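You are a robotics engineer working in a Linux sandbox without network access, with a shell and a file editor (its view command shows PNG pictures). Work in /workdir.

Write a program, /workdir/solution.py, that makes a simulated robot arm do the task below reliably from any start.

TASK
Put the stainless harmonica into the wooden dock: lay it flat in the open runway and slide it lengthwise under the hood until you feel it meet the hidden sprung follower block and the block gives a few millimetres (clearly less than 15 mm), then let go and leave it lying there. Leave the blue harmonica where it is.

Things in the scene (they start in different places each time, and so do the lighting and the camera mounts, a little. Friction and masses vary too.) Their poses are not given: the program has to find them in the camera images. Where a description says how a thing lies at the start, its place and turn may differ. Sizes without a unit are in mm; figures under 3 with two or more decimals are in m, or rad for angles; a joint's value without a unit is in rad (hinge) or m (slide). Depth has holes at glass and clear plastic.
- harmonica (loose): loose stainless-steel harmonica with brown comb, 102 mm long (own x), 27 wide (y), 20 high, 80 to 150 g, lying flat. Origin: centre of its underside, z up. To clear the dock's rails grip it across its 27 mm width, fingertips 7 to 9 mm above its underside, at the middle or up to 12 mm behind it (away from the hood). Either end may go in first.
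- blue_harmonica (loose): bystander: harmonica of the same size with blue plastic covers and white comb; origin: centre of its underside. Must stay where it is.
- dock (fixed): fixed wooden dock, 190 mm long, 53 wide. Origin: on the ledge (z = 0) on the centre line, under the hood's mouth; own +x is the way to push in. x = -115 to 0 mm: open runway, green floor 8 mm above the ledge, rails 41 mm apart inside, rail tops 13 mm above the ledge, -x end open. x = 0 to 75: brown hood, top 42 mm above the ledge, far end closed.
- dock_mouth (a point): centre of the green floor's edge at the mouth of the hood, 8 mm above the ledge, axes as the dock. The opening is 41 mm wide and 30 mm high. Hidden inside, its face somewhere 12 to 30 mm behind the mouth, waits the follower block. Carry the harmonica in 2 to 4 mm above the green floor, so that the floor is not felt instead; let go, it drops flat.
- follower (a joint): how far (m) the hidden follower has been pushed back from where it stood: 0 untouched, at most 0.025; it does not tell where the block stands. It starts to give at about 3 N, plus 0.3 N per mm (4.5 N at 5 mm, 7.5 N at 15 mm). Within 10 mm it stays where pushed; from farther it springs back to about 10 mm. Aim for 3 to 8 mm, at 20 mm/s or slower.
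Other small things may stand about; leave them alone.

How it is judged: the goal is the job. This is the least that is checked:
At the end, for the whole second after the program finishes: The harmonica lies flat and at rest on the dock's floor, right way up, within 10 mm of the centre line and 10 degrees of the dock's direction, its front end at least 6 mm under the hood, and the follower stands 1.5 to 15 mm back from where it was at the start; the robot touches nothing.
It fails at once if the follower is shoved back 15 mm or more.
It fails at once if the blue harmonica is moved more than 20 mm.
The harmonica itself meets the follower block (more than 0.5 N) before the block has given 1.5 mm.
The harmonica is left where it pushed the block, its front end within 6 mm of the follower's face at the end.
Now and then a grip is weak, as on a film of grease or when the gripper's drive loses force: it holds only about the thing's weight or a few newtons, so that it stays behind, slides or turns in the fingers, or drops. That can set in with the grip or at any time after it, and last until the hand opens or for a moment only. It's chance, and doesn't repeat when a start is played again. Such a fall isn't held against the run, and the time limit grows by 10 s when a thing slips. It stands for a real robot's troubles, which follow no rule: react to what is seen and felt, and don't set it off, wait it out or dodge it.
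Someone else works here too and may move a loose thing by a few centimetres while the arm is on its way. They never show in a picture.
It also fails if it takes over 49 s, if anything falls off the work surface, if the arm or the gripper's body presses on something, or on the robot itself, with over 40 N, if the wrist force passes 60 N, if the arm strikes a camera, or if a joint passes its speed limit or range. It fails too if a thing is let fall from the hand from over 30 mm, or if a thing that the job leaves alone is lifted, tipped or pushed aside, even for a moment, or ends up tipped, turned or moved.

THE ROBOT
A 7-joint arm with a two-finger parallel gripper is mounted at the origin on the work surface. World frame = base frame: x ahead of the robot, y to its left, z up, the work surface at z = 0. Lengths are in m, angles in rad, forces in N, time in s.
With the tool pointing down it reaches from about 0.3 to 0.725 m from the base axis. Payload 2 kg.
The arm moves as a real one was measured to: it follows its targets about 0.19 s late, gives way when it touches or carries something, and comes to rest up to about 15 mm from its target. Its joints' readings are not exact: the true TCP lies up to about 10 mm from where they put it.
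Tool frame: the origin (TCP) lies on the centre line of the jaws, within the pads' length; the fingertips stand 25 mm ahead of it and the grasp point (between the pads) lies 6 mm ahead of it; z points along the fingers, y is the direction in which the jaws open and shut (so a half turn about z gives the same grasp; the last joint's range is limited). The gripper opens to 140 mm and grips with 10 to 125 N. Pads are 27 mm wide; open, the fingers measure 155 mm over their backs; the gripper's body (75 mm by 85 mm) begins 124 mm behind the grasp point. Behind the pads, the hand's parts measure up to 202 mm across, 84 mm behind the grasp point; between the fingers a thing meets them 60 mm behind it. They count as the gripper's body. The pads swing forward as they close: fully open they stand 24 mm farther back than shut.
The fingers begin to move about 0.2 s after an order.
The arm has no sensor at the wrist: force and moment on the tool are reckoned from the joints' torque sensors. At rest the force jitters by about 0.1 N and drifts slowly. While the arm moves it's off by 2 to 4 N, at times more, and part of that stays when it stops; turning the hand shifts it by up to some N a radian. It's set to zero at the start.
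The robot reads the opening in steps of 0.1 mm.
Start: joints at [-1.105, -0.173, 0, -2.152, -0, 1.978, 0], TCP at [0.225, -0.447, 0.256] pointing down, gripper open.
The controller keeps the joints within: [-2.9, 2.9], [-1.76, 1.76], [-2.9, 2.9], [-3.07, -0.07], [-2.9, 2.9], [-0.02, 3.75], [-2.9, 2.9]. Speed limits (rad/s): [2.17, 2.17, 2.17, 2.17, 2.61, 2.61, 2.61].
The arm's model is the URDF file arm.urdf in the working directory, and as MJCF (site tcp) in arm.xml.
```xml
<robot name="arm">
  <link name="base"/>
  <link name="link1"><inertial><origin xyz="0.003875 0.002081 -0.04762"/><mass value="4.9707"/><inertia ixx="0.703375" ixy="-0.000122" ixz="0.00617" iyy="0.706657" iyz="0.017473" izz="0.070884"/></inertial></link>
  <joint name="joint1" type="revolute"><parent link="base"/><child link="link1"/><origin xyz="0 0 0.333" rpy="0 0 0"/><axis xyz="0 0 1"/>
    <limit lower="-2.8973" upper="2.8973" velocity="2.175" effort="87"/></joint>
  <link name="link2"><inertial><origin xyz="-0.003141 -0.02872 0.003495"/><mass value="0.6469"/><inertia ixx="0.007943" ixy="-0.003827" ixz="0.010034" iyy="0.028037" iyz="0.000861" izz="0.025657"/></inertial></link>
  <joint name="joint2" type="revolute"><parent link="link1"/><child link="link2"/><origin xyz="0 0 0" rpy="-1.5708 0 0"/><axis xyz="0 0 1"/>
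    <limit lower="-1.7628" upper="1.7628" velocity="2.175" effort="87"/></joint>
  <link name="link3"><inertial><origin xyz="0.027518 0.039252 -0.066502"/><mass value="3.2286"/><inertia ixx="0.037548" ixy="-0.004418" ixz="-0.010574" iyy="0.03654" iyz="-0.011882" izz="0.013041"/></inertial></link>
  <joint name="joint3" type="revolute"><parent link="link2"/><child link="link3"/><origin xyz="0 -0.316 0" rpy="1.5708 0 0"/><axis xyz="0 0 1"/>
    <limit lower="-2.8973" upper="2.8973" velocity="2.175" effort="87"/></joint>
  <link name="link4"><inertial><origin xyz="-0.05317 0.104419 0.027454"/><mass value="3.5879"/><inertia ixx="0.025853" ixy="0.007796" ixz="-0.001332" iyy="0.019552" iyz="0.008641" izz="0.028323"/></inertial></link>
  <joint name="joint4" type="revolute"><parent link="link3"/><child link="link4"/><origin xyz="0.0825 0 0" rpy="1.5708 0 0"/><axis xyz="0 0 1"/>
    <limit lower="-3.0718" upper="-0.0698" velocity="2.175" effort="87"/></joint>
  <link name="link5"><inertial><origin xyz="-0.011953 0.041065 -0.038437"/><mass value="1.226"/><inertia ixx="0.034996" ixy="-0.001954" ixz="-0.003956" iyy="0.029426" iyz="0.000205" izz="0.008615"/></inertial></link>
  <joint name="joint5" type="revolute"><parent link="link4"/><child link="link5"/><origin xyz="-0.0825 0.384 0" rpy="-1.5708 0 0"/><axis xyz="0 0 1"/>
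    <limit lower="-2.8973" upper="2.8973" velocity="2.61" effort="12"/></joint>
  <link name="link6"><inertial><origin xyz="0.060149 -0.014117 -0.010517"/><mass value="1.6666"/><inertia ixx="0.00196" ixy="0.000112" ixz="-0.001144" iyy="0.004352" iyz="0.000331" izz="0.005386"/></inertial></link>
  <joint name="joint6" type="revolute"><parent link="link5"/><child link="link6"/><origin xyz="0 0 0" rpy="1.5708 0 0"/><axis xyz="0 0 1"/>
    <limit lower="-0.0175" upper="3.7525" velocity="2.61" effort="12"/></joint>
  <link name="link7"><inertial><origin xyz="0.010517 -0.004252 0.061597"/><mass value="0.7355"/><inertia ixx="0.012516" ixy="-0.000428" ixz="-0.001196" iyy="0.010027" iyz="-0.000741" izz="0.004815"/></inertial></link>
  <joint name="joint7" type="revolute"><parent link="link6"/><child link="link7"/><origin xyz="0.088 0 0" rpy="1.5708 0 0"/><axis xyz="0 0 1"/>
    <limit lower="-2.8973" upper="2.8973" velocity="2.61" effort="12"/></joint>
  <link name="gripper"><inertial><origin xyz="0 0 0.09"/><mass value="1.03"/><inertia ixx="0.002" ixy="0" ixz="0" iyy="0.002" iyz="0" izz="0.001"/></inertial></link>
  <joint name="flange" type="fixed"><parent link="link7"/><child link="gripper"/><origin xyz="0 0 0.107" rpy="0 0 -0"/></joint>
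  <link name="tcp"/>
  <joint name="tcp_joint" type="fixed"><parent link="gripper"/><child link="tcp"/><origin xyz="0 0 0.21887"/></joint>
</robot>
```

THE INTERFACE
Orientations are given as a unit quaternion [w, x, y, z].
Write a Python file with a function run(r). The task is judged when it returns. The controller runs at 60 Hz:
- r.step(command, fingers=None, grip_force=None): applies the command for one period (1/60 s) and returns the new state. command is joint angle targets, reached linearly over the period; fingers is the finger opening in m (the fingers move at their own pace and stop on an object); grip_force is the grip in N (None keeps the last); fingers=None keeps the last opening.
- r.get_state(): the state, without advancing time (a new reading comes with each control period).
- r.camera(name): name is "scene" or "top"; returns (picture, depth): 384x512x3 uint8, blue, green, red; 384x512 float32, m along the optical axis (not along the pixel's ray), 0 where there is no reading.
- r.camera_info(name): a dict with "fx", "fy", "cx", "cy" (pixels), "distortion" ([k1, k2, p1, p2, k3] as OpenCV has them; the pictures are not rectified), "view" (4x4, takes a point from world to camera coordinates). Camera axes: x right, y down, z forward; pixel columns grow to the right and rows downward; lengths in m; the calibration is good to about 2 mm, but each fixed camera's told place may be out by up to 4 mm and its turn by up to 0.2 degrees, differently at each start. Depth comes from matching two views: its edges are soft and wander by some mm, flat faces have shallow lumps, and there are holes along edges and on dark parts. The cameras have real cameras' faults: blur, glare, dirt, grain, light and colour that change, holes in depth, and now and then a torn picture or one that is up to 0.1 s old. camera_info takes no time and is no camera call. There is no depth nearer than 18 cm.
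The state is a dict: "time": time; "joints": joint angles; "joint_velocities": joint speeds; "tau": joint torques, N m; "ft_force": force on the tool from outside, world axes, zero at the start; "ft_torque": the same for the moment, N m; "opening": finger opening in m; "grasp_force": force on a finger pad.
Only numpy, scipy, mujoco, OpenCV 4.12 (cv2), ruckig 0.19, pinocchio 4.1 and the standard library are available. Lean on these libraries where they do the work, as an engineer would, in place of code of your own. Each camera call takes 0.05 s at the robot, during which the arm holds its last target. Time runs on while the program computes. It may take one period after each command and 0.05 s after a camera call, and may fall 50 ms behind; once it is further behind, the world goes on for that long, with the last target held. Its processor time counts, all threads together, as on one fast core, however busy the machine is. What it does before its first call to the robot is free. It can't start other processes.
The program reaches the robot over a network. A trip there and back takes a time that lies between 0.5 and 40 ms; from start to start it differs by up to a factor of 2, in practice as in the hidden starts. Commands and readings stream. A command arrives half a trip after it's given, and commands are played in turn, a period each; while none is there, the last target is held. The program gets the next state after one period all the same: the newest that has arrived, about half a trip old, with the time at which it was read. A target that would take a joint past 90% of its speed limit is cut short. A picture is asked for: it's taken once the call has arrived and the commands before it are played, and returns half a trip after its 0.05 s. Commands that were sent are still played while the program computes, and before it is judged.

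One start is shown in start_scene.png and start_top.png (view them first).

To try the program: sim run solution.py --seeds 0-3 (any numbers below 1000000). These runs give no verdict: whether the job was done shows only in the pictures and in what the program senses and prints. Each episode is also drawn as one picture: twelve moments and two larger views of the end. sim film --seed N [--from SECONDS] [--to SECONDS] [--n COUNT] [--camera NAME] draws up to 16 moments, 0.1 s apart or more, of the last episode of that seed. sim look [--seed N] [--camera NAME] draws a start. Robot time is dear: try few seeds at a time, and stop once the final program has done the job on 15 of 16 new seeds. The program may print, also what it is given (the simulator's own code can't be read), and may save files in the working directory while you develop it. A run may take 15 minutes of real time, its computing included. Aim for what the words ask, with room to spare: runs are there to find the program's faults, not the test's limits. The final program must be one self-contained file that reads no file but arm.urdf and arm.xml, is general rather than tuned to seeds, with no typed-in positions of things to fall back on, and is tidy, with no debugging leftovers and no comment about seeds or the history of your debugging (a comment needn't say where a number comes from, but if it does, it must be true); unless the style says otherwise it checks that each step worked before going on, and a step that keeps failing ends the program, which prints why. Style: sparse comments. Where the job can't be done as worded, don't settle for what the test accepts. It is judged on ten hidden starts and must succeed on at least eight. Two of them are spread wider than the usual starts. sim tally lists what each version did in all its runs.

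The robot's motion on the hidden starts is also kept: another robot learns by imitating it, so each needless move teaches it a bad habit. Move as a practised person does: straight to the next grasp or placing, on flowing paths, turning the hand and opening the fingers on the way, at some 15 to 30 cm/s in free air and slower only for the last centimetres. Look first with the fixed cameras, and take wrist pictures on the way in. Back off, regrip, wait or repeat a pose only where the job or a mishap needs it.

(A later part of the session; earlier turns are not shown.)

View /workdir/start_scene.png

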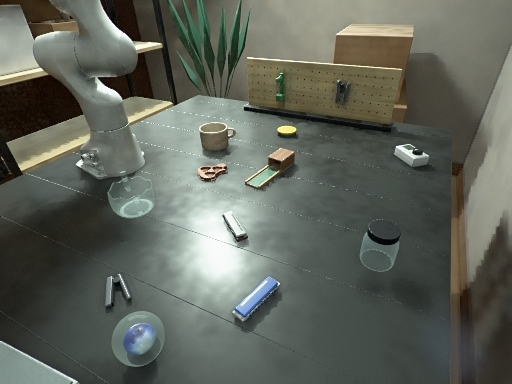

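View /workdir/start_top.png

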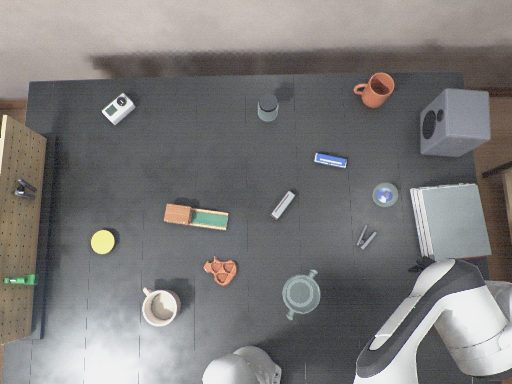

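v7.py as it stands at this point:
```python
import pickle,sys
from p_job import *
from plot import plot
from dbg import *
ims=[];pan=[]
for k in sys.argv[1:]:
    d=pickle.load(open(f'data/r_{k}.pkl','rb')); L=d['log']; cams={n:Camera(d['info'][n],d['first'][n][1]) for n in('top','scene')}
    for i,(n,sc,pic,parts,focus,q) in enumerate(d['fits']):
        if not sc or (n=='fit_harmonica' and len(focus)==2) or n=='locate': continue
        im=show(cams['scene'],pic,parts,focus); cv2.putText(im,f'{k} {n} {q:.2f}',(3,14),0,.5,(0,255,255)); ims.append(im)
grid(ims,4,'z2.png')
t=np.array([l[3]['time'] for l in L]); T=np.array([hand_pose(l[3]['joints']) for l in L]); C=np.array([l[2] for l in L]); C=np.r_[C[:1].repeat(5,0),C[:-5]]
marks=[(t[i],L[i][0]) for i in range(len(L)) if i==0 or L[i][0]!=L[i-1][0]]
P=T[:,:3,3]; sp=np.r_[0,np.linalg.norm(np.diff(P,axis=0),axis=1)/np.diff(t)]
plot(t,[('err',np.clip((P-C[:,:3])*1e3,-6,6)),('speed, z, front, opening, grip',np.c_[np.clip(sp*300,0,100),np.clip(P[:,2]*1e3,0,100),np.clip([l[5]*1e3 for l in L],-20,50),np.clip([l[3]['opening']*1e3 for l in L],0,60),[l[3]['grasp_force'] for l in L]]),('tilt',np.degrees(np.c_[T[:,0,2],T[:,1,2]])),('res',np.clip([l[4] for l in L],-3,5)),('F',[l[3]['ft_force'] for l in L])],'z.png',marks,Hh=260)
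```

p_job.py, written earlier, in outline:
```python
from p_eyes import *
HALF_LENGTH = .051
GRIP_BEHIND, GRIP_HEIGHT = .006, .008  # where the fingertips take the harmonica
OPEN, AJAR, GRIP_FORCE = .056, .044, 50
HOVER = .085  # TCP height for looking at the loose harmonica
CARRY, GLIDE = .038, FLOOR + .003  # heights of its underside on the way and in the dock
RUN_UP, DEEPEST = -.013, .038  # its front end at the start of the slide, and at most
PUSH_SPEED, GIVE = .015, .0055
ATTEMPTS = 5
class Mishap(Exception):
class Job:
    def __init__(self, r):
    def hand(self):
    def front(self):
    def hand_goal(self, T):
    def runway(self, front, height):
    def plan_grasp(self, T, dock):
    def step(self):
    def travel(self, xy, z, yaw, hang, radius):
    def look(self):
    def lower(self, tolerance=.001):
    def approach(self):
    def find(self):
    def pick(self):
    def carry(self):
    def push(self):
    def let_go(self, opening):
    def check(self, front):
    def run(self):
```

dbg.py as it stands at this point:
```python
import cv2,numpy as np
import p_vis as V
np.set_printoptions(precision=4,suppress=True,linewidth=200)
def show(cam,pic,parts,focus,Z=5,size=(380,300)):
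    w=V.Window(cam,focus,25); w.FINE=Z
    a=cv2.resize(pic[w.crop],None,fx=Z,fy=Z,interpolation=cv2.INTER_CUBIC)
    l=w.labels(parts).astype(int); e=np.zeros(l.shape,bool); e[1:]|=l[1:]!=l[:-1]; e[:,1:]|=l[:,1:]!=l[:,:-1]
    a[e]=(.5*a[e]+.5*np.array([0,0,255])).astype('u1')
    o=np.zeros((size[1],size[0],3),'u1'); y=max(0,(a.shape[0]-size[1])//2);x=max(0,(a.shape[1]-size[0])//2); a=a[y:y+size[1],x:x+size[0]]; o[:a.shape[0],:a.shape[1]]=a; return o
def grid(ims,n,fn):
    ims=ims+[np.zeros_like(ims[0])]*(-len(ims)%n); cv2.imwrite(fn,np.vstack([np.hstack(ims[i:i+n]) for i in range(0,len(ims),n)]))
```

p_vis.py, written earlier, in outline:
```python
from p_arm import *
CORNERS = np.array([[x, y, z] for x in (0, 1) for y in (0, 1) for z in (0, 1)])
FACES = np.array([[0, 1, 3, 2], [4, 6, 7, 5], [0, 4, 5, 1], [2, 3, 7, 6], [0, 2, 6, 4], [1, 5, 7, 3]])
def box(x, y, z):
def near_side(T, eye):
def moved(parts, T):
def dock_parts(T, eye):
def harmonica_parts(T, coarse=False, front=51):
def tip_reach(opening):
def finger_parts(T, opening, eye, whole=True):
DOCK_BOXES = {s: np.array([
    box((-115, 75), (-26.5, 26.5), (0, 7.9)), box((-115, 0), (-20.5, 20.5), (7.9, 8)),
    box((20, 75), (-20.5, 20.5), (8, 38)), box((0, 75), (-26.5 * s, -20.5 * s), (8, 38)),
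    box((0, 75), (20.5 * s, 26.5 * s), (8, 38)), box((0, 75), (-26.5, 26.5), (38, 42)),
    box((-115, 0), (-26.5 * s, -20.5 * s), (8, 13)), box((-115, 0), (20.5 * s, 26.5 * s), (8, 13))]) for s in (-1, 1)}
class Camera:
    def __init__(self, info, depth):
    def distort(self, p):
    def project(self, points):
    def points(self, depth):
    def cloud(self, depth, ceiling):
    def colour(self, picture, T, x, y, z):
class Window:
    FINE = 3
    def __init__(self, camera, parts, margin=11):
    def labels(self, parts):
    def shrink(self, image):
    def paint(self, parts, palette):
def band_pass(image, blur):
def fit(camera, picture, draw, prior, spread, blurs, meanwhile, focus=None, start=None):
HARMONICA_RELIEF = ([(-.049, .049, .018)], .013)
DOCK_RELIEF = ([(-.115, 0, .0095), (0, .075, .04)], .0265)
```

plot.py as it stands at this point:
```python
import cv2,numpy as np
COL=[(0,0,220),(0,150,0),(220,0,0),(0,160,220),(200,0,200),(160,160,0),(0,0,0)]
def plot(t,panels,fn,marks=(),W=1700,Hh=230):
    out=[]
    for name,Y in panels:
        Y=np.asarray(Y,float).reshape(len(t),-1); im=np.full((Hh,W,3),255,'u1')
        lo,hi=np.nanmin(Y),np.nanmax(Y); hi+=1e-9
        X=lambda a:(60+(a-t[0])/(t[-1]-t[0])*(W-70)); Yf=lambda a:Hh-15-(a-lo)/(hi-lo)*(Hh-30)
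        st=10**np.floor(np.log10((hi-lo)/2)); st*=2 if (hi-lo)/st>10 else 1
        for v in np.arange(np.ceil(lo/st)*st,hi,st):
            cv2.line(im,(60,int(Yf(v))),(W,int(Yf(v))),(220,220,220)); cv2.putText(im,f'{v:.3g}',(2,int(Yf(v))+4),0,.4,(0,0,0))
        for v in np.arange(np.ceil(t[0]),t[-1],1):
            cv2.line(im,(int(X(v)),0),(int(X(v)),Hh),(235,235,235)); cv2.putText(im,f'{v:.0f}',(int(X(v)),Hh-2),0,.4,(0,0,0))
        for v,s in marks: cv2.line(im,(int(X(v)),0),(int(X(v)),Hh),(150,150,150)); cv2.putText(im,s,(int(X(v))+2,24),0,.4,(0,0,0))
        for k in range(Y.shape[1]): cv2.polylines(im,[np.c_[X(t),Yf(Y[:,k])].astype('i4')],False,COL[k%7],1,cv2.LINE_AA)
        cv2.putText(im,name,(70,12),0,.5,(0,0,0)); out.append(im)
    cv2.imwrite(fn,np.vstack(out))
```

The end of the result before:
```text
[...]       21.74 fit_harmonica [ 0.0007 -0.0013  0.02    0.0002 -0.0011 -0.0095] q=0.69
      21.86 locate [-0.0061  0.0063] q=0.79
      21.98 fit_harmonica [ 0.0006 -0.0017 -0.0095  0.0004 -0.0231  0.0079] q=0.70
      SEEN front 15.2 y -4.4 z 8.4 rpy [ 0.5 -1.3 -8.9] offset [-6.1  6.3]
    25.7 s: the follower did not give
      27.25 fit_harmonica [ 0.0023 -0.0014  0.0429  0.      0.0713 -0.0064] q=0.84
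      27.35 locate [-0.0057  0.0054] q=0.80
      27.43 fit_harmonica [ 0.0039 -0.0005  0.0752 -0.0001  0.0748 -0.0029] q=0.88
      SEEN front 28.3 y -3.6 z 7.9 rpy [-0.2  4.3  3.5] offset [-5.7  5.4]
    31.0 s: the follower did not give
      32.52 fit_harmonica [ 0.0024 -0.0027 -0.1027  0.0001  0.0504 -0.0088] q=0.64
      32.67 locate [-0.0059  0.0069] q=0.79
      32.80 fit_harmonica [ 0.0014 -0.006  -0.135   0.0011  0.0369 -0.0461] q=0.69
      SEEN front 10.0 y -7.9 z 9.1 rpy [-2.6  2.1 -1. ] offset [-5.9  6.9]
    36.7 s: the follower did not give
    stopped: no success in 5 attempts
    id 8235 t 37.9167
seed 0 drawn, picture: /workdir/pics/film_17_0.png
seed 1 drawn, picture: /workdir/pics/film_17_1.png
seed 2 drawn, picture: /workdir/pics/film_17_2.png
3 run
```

```bash
cd /workdir; export OMP_NUM_THREADS=1 OPENBLAS_NUM_THREADS=1; python v7.py 8017 8235 8060
```

View /workdir/z.png

View /workdir/z2.png

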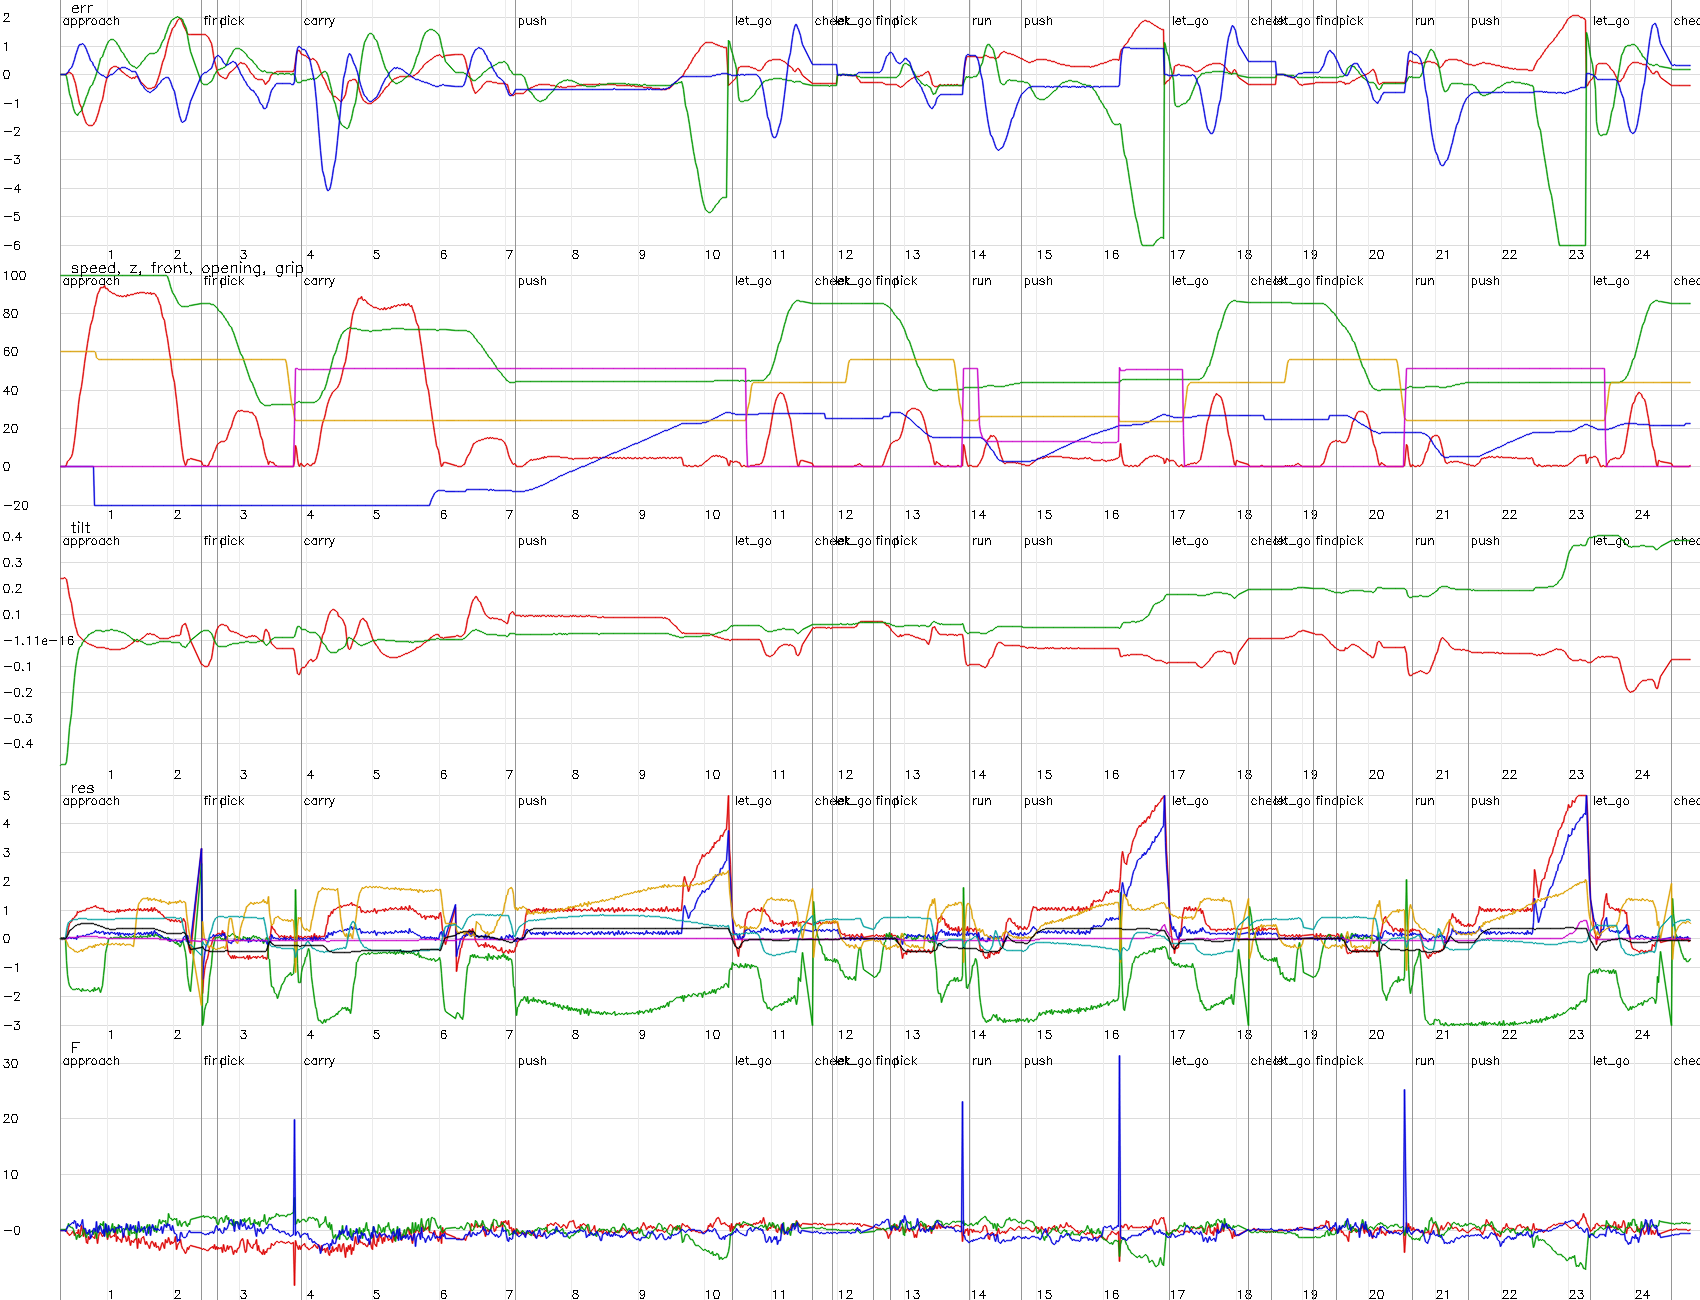

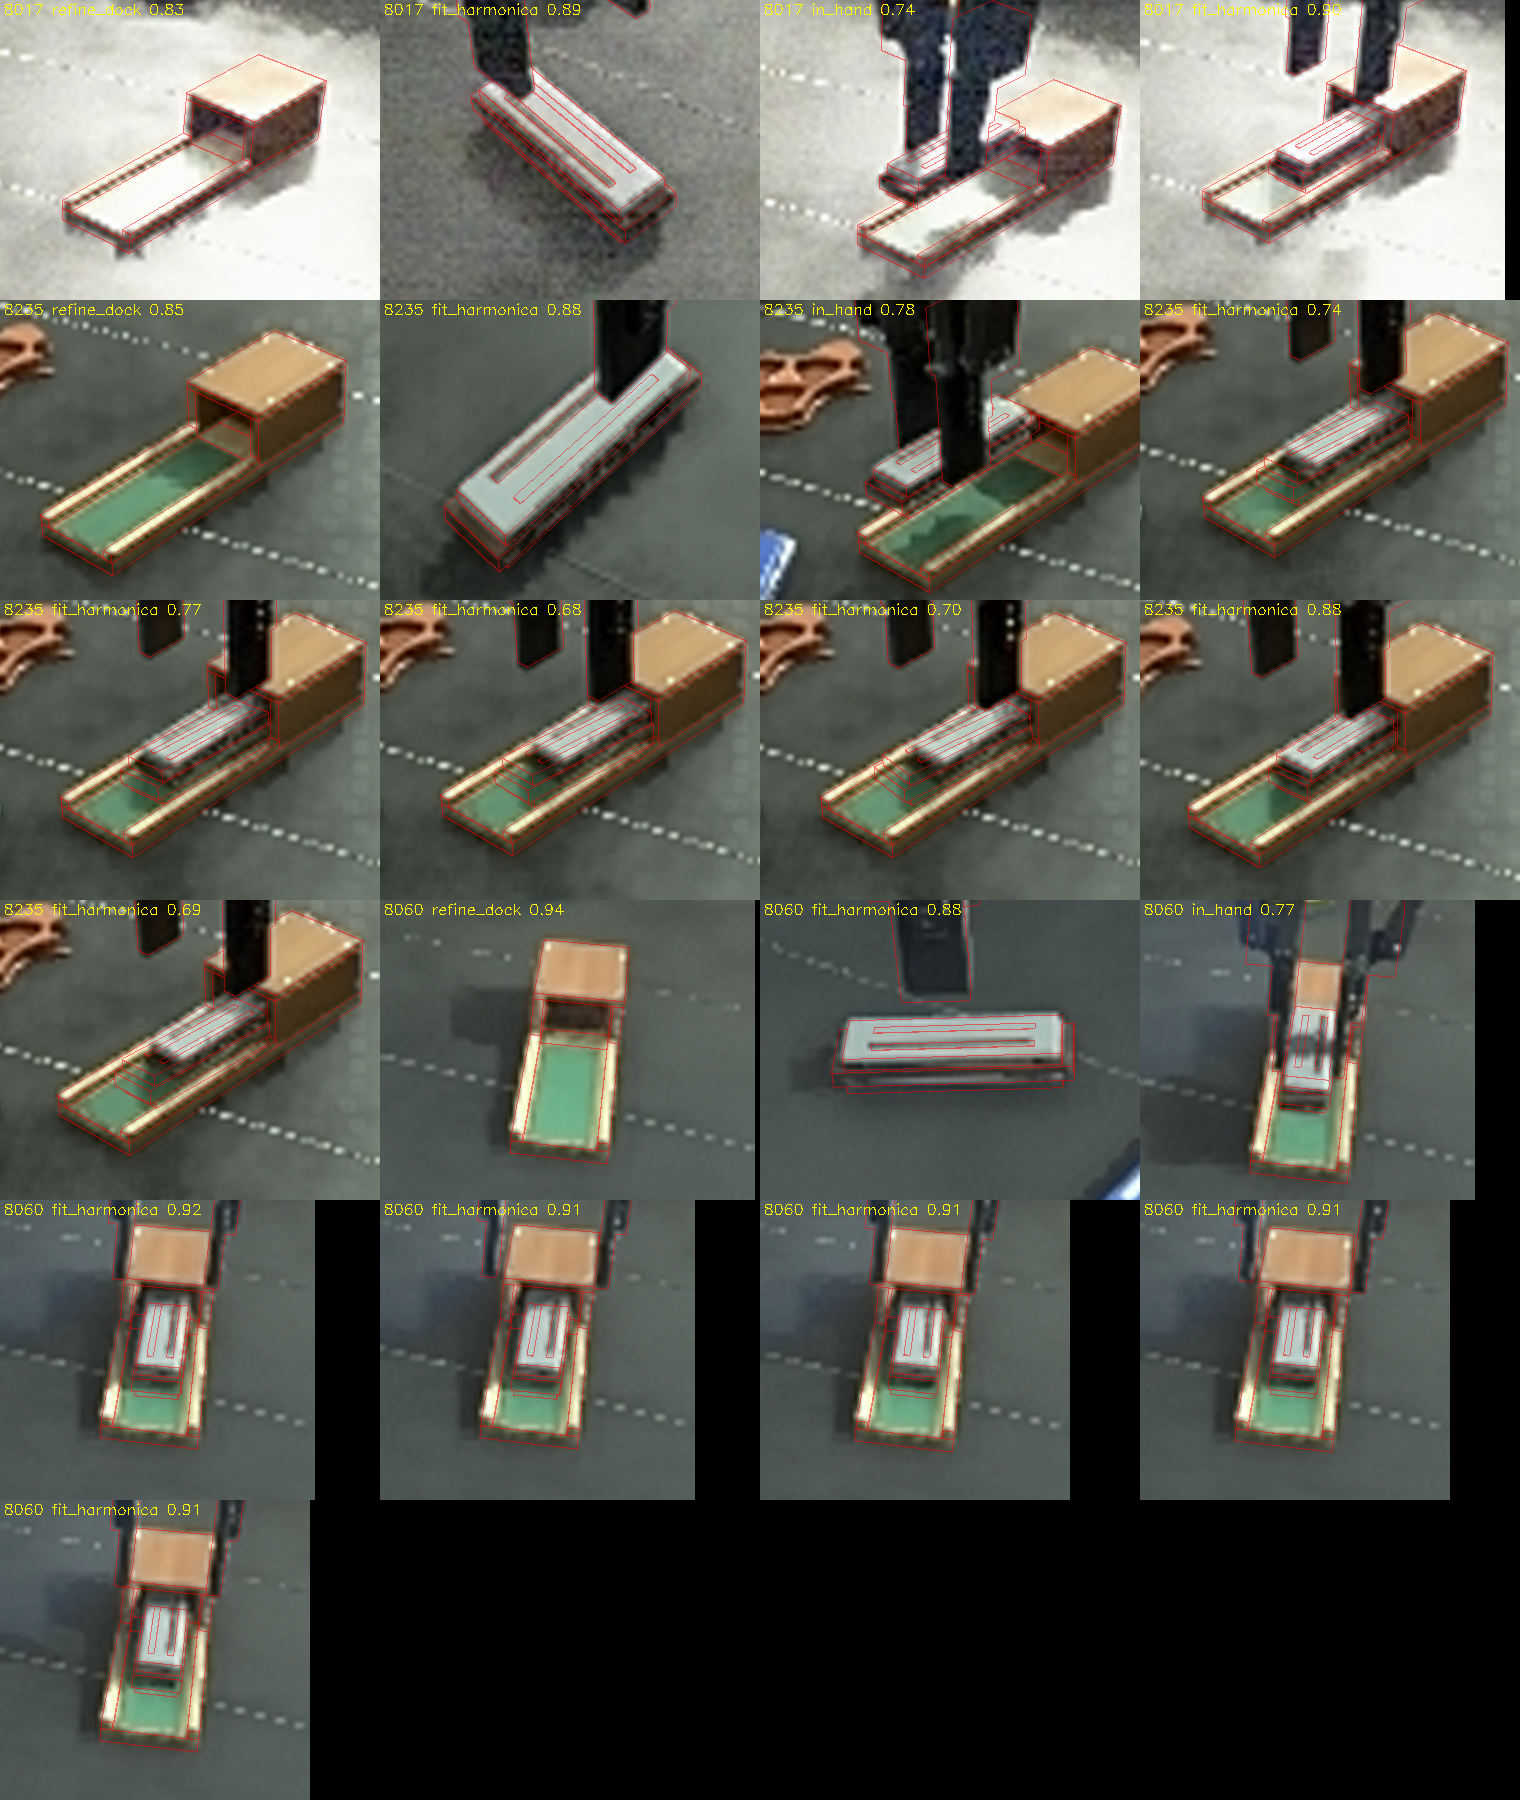

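```bash
cd /workdir; export OMP_NUM_THREADS=1 OPENBLAS_NUM_THREADS=1
cat > t7.py <<'E'
import pickle,sys
from p_job import *
from dbg import *
np.set_printoptions(precision=2)
ims=[];no=lambda:0
for k in sys.argv[1:]:
    d=pickle.load(open(f'data/r_{k}.pkl','rb')); c=Camera(d['info']['scene'],d['first']['scene'][1]); K=d['dock']; B=dock_parts(K,c.eye); print(k)
    L=d['log']; i=next(i for i,l in enumerate(L) if l[0]=='let_go'); Hend=hand_pose(L[i][3]['joints']); print(' believed',L[i][5]*1e3)
    for tag,(pic,dep),s,off,grip in d['shots']:
        H=hand_pose(s['joints'])
        if tag=='carry':
            far,near=finger_parts(H,s['opening'],c.eye); tips=finger_parts(H,s['opening'],c.eye,False); body=harmonica_parts(grip)
            xh=np.r_[off,0]
            for it in range(2):
                Hh=pose(xh)@H
                P=lambda x:pose([x[0],x[1],0])@H@grip
                x,q=fit(c,pic,lambda x:B+moved([far],Hh)+moved(body,P(x))+moved([near],Hh),off,[.01,.01],COARSE+FINE,no,lambda x:moved(body[:1],P(x)))
                xh2,q2=fit(c,pic,lambda y:B+moved([far],pose([*y,0])@H)+moved(body,P(x))+moved([near],pose([*y,0])@H),off,[.01,.01],COARSE+FINE,no,lambda y:moved(tips,pose([*y,0])@H)); xh=np.r_[xh2,0]
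            D=np.linalg.inv(K)@pose([*x,0])@Hend@grip; print(' harmonica-only off',x*1e3,q,'pads',xh*1e3,'-> front,y',(D[0,3]+.051)*1e3,D[1,3]*1e3)
            ims.append(show(c,pic,B+moved([far],Hh)+moved(body,P(x))+moved([near],Hh),moved(body,P(x)),9,(600,450)))
        if tag=='check':
            F=finger_parts(pose([*off,0])@H,s['opening'],c.eye); R=[]
            for f in np.arange(.01,.045,.004):
                P=lambda x:K@pose([x[0]-.051,x[1],.008],x[2]); parts=harmonica_parts(K,False,51-f*1e3+6)
                x,q=fit(c,pic,lambda x:B+moved(parts,P(x))+F,[f,0,0],[.01,.005,.03],FINE,no,lambda x:[(K,np.array([box((-100,-20),(-14,14),(8,28))]),True)]); R.append((q,x,B+moved(parts,P(x))+F,moved(parts,P(x))))
            print('  ',[(round(float(r[0]),2),round(float(r[1][0]*1e3),1)) for r in R]); q,x,a,b=max(R,key=lambda r:r[0]); print(' floor',x*1e3,q); ims.append(show(c,pic,a,b,9,(600,450))); break
grid(ims,2,'z.png')
E
python t7.py 8017 8235 8060
```

View /workdir/z.png

```text
8017
 believed 37.49742762993317
 harmonica-only off [-2.48  4.79] 0.7784013216383605 pads [-7.66 12.8   0.  ] -> front,y 35.00418222253659 -2.1275117074252736
   [(0.72, 16.1), (0.84, 22.7), (0.89, 25.3), (0.91, 27.2), (0.92, 29.2), (0.93, 29.8), (0.93, 30.5), (0.93, 31.3), (0.92, 31.9)]
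 floor [30.51 -2.11  3.5 ] 0.9309569797352912
8235
 believed 32.30173444279564
 harmonica-only off [-2.51  6.46] 0.7854002311538402 pads [-4.04  7.09  0.  ] -> front,y 31.201769055873875 -0.7207362565775107
   [(0.7, 12.4), (0.83, 23.0), (0.87, 25.4), (0.91, 28.2), (0.92, 29.0), (0.92, 29.5), (0.92, 28.9), (0.92, 31.1), (0.91, 33.0)]
 floor [29.04 -0.74 11.  ] 0.9224851577860849
8060
 believed 27.83026653710049
 harmonica-only off [-1.5  -4.21] 0.7491019031444857 pads [-4.18  5.02  0.  ] -> front,y 23.22149527733163 0.1727177862776061
   [(0.82, 17.3), (0.86, 19.3), (0.87, 20.0), (0.87, 20.4), (0.86, 20.8), (0.85, 28.5), (0.85, 29.7), (0.86, 30.5), (0.85, 32.5)]
 floor [20.04 -0.64 -6.01] 0.8672349939377664
```

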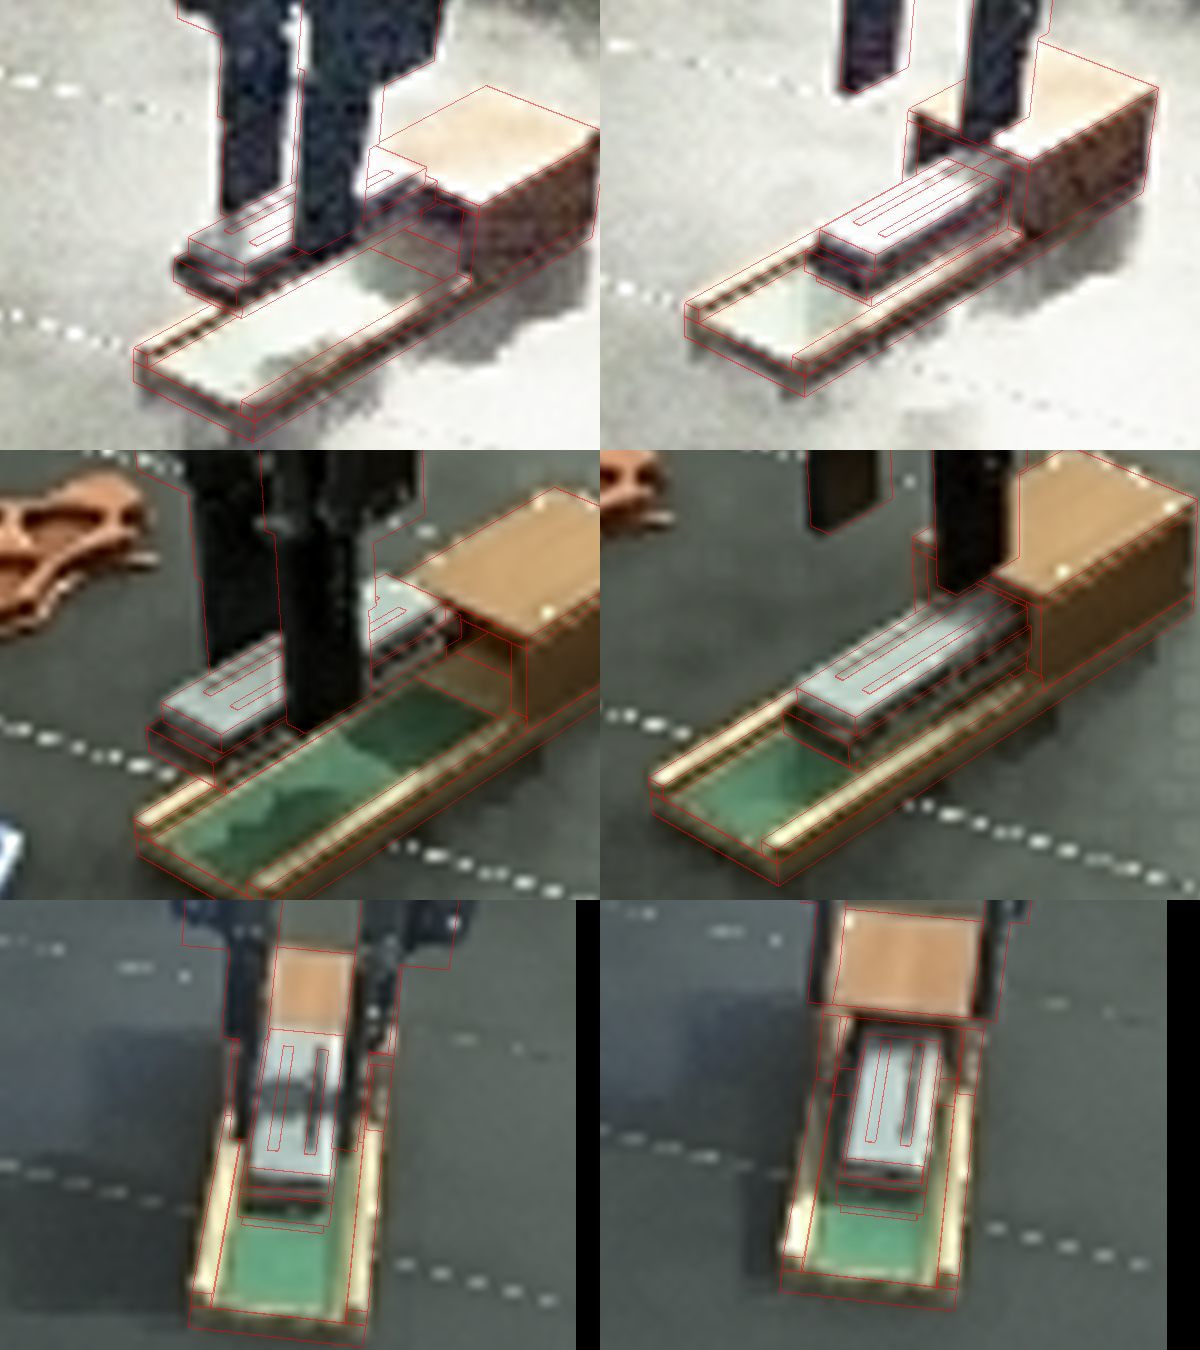

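```bash
cd /workdir; export OMP_NUM_THREADS=1 OPENBLAS_NUM_THREADS=1
cat > t8.py <<'E'
import pickle,sys,glob
from p_job import *
import p_vis
from dbg import *
np.set_printoptions(precision=1)
ims=[];no=lambda:0
for fn in sorted(glob.glob('data/e2*')):
    d=pickle.load(open(fn,'rb')); c=Camera(d['info']['scene'],d['first']['scene'][1]); P={t:(s,np.mean([p[0] for p in ps],0).astype('u1')) for t,s,ps in d['pics']}
    s,pic=P['hover']; H=hand_pose(s['joints']); o=np.array([-.003,.005])
    Th=flat(d['H'])
    o,q=fit(c,pic,lambda o:harmonica_parts(Th,True)+finger_parts(pose([*o,0])@H,s['opening'],c.eye),o,[.01,.01],(3,)+COARSE+FINE,no,lambda o:finger_parts(pose([*o,0])@H,s['opening'],c.eye,False))
    s,pic=P['grip']; H=hand_pose(s['joints']); far,near=finger_parts(pose([*o,0])@H,s['opening'],c.eye); G=pose([*(H[:2,3]+o),0],heading(H)); R=[]
    for x0 in(-.01,0,.01):
        x=[x0,0,0]
        for co,b in((1,COARSE),(0,FINE)):
            body=lambda x:harmonica_parts(G@flat(x),co); x,q2=fit(c,pic,lambda x:[far]+body(x)+[near],[0,0,0],[.02,.01,.05],b,no,body,x)
        R.append((q2,x))
    q2,x=max(R,key=lambda r:r[0]); ray=H[:3,3]-c.eye; ray=ray[:2]/-ray[2]
    print(fn,'pad off',o*1e3,round(q,2),'harm in pad frame',x*1e3,round(q2,2),'ray.y',round(ray@H[:2,1],2),'implied dz',round(-x[1]*1e3/(ray@H[:2,1]),1))
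    ims.append(show(c,pic,[far]+body(x)+[near],body(x),8,(600,500)))
grid(ims,3,'z.png')
E
python t8.py
```

View /workdir/z.png

```text
data/e2_0.494.pkl pad off [-0.2  0.8] 0.43 harm in pad frame [-3.  -0.8  0.7] 0.87 ray.y -1.18 implied dz -0.7
data/e2_0.521.pkl pad off [-5.6  8. ] 0.9 harm in pad frame [14.2  0.5  6.5] 0.9 ray.y -0.04 implied dz 14.0
data/e2_0.544.pkl pad off [-4.6  7.5] 0.5 harm in pad frame [10.4 -2.7 20.3] 0.63 ray.y 0.58 implied dz 4.6
data/e2_0.545.pkl pad off [-5.2  5.3] 0.59 harm in pad frame [-3.3 -0.4 -5.3] 0.55 ray.y 0.48 implied dz 0.9
data/e2_0.662.pkl pad off [-3.3 10.1] 0.7 harm in pad frame [10.1 -3.4 12.6] 0.72 ray.y 0.59 implied dz 5.8
data/e2_0.668.pkl pad off [-2.7  9.2] 0.8 harm in pad frame [ 9.7  2.2 28.4] 0.63 ray.y -0.51 implied dz 4.4
```

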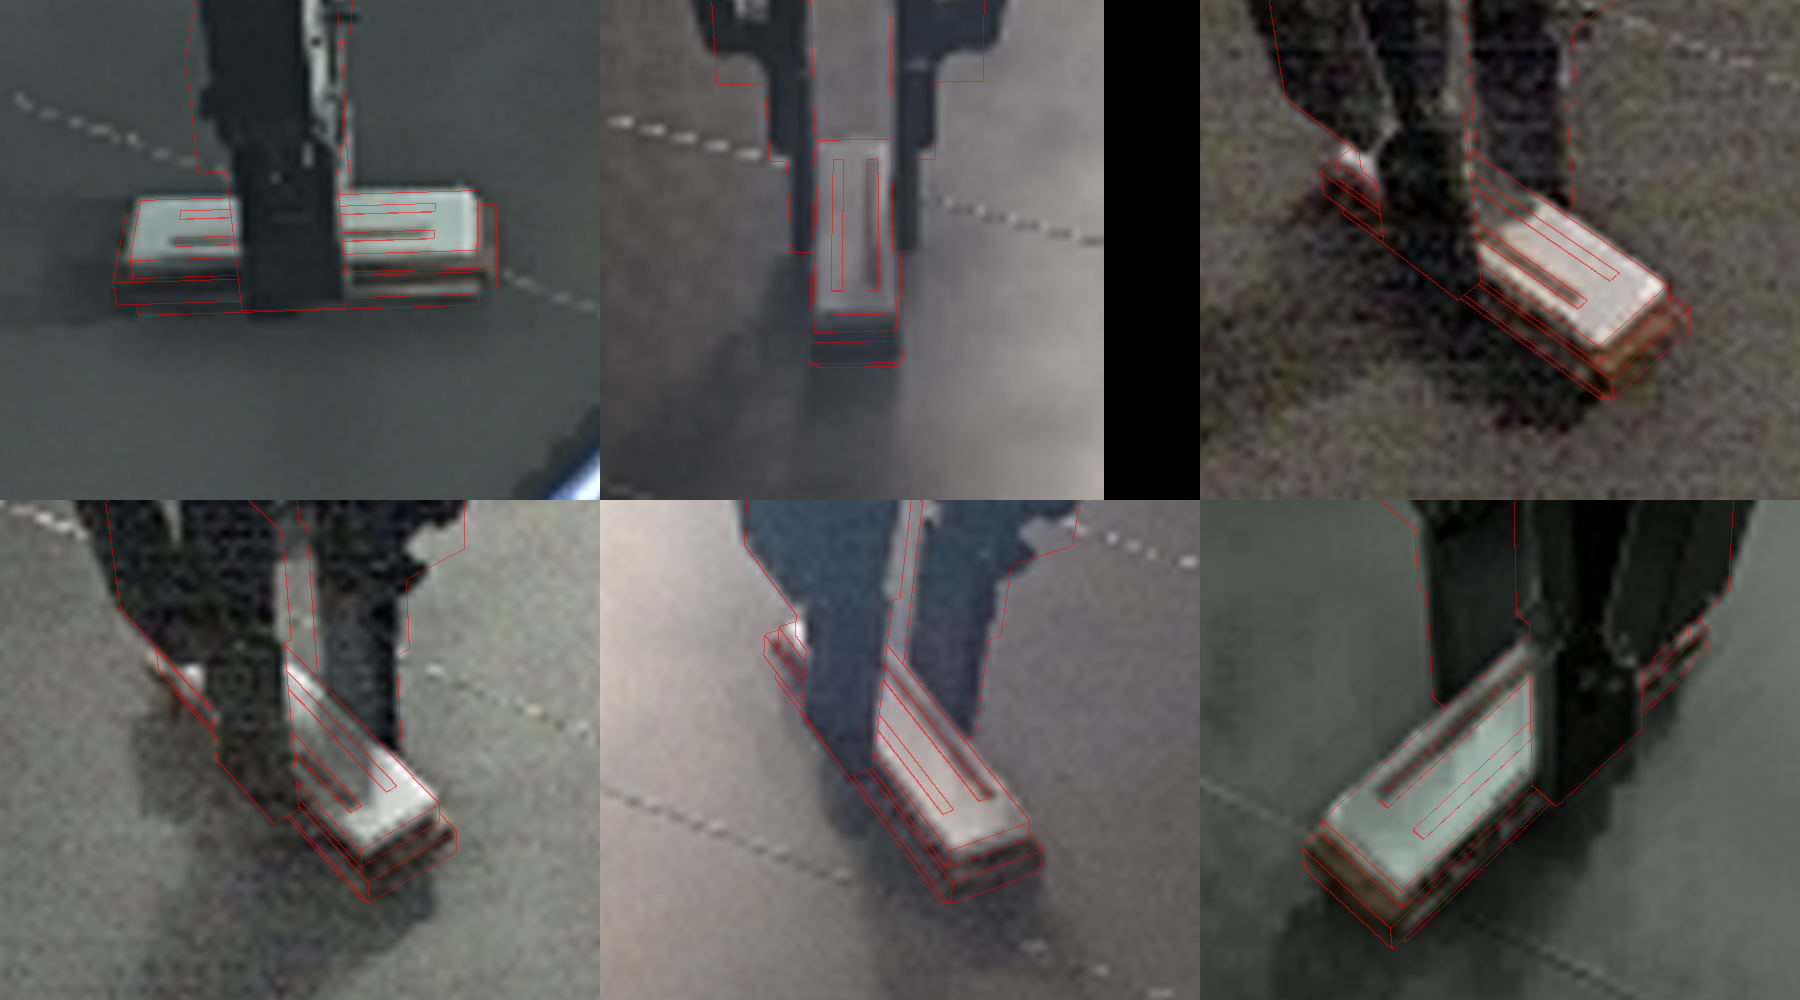

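```bash
cd /workdir; export OMP_NUM_THREADS=1 OPENBLAS_NUM_THREADS=1
cat > v8.py <<'E'
import pickle,sys,itertools
from p_job import *
from plot import COL
im=np.full((700,1500,3),255,'u1'); X=lambda a:(300+a*1e3*100); Y=lambda f:600-f*80
for v in range(-2,12): cv2.line(im,(int(X(v/1e3)),0),(int(X(v/1e3)),700),(220,220,220)); cv2.putText(im,str(v),(int(X(v/1e3)),690),0,.5,(0,0,0))
for v in range(0,8): cv2.line(im,(0,Y(v)),(1500,Y(v)),(220,220,220)); cv2.putText(im,str(v),(2,Y(v)),0,.5,(0,0,0))
cv2.line(im,(300,Y(3)),(1300,Y(6)),(0,0,0))
for n,k in enumerate(sys.argv[1:]):
    d=pickle.load(open(f'data/r_{k}.pkl','rb'))
    L=[list(g) for t,g in itertools.groupby(d['log'],lambda l:l[0]) if t=='push'][0]
    lev=(d['dock'][:3,0]@jacobian(L[0][3]['joints'])[:3])[0]; f=np.array([l[4][0]/lev for l in L]); x=np.array([l[5] for l in L]); f-=np.median(f[30:60]); i=30+np.argmax(f[30:]>1.3)
    cv2.polylines(im,[np.c_[X(x-x[i]),Y(f)].astype('i4')],False,COL[n%7],1,cv2.LINE_AA); cv2.putText(im,k,(1400,20+20*n),0,.5,COL[n%7])
    print(k,lev,'base noise',f[25:i-3].std(),np.ptp(f[25:i-3]),'vmax',(np.diff(x[i:])*6e4)[:-6].max())
cv2.imwrite('z.png',im)
E
python v8.py 8017 8235 8060
```

View /workdir/z.png

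```text
8017 0.43864131449375726 base noise 0.08388175567641849 0.5054950477052147 vmax 17.188466469072043
8235 0.45431586329667806 base noise 0.0627113425425228 0.30917290601540093 vmax 19.112692295639306
8060 0.6160074299275625 base noise 0.06887497223150402 0.33305989719510554 vmax 19.167396877328436
```

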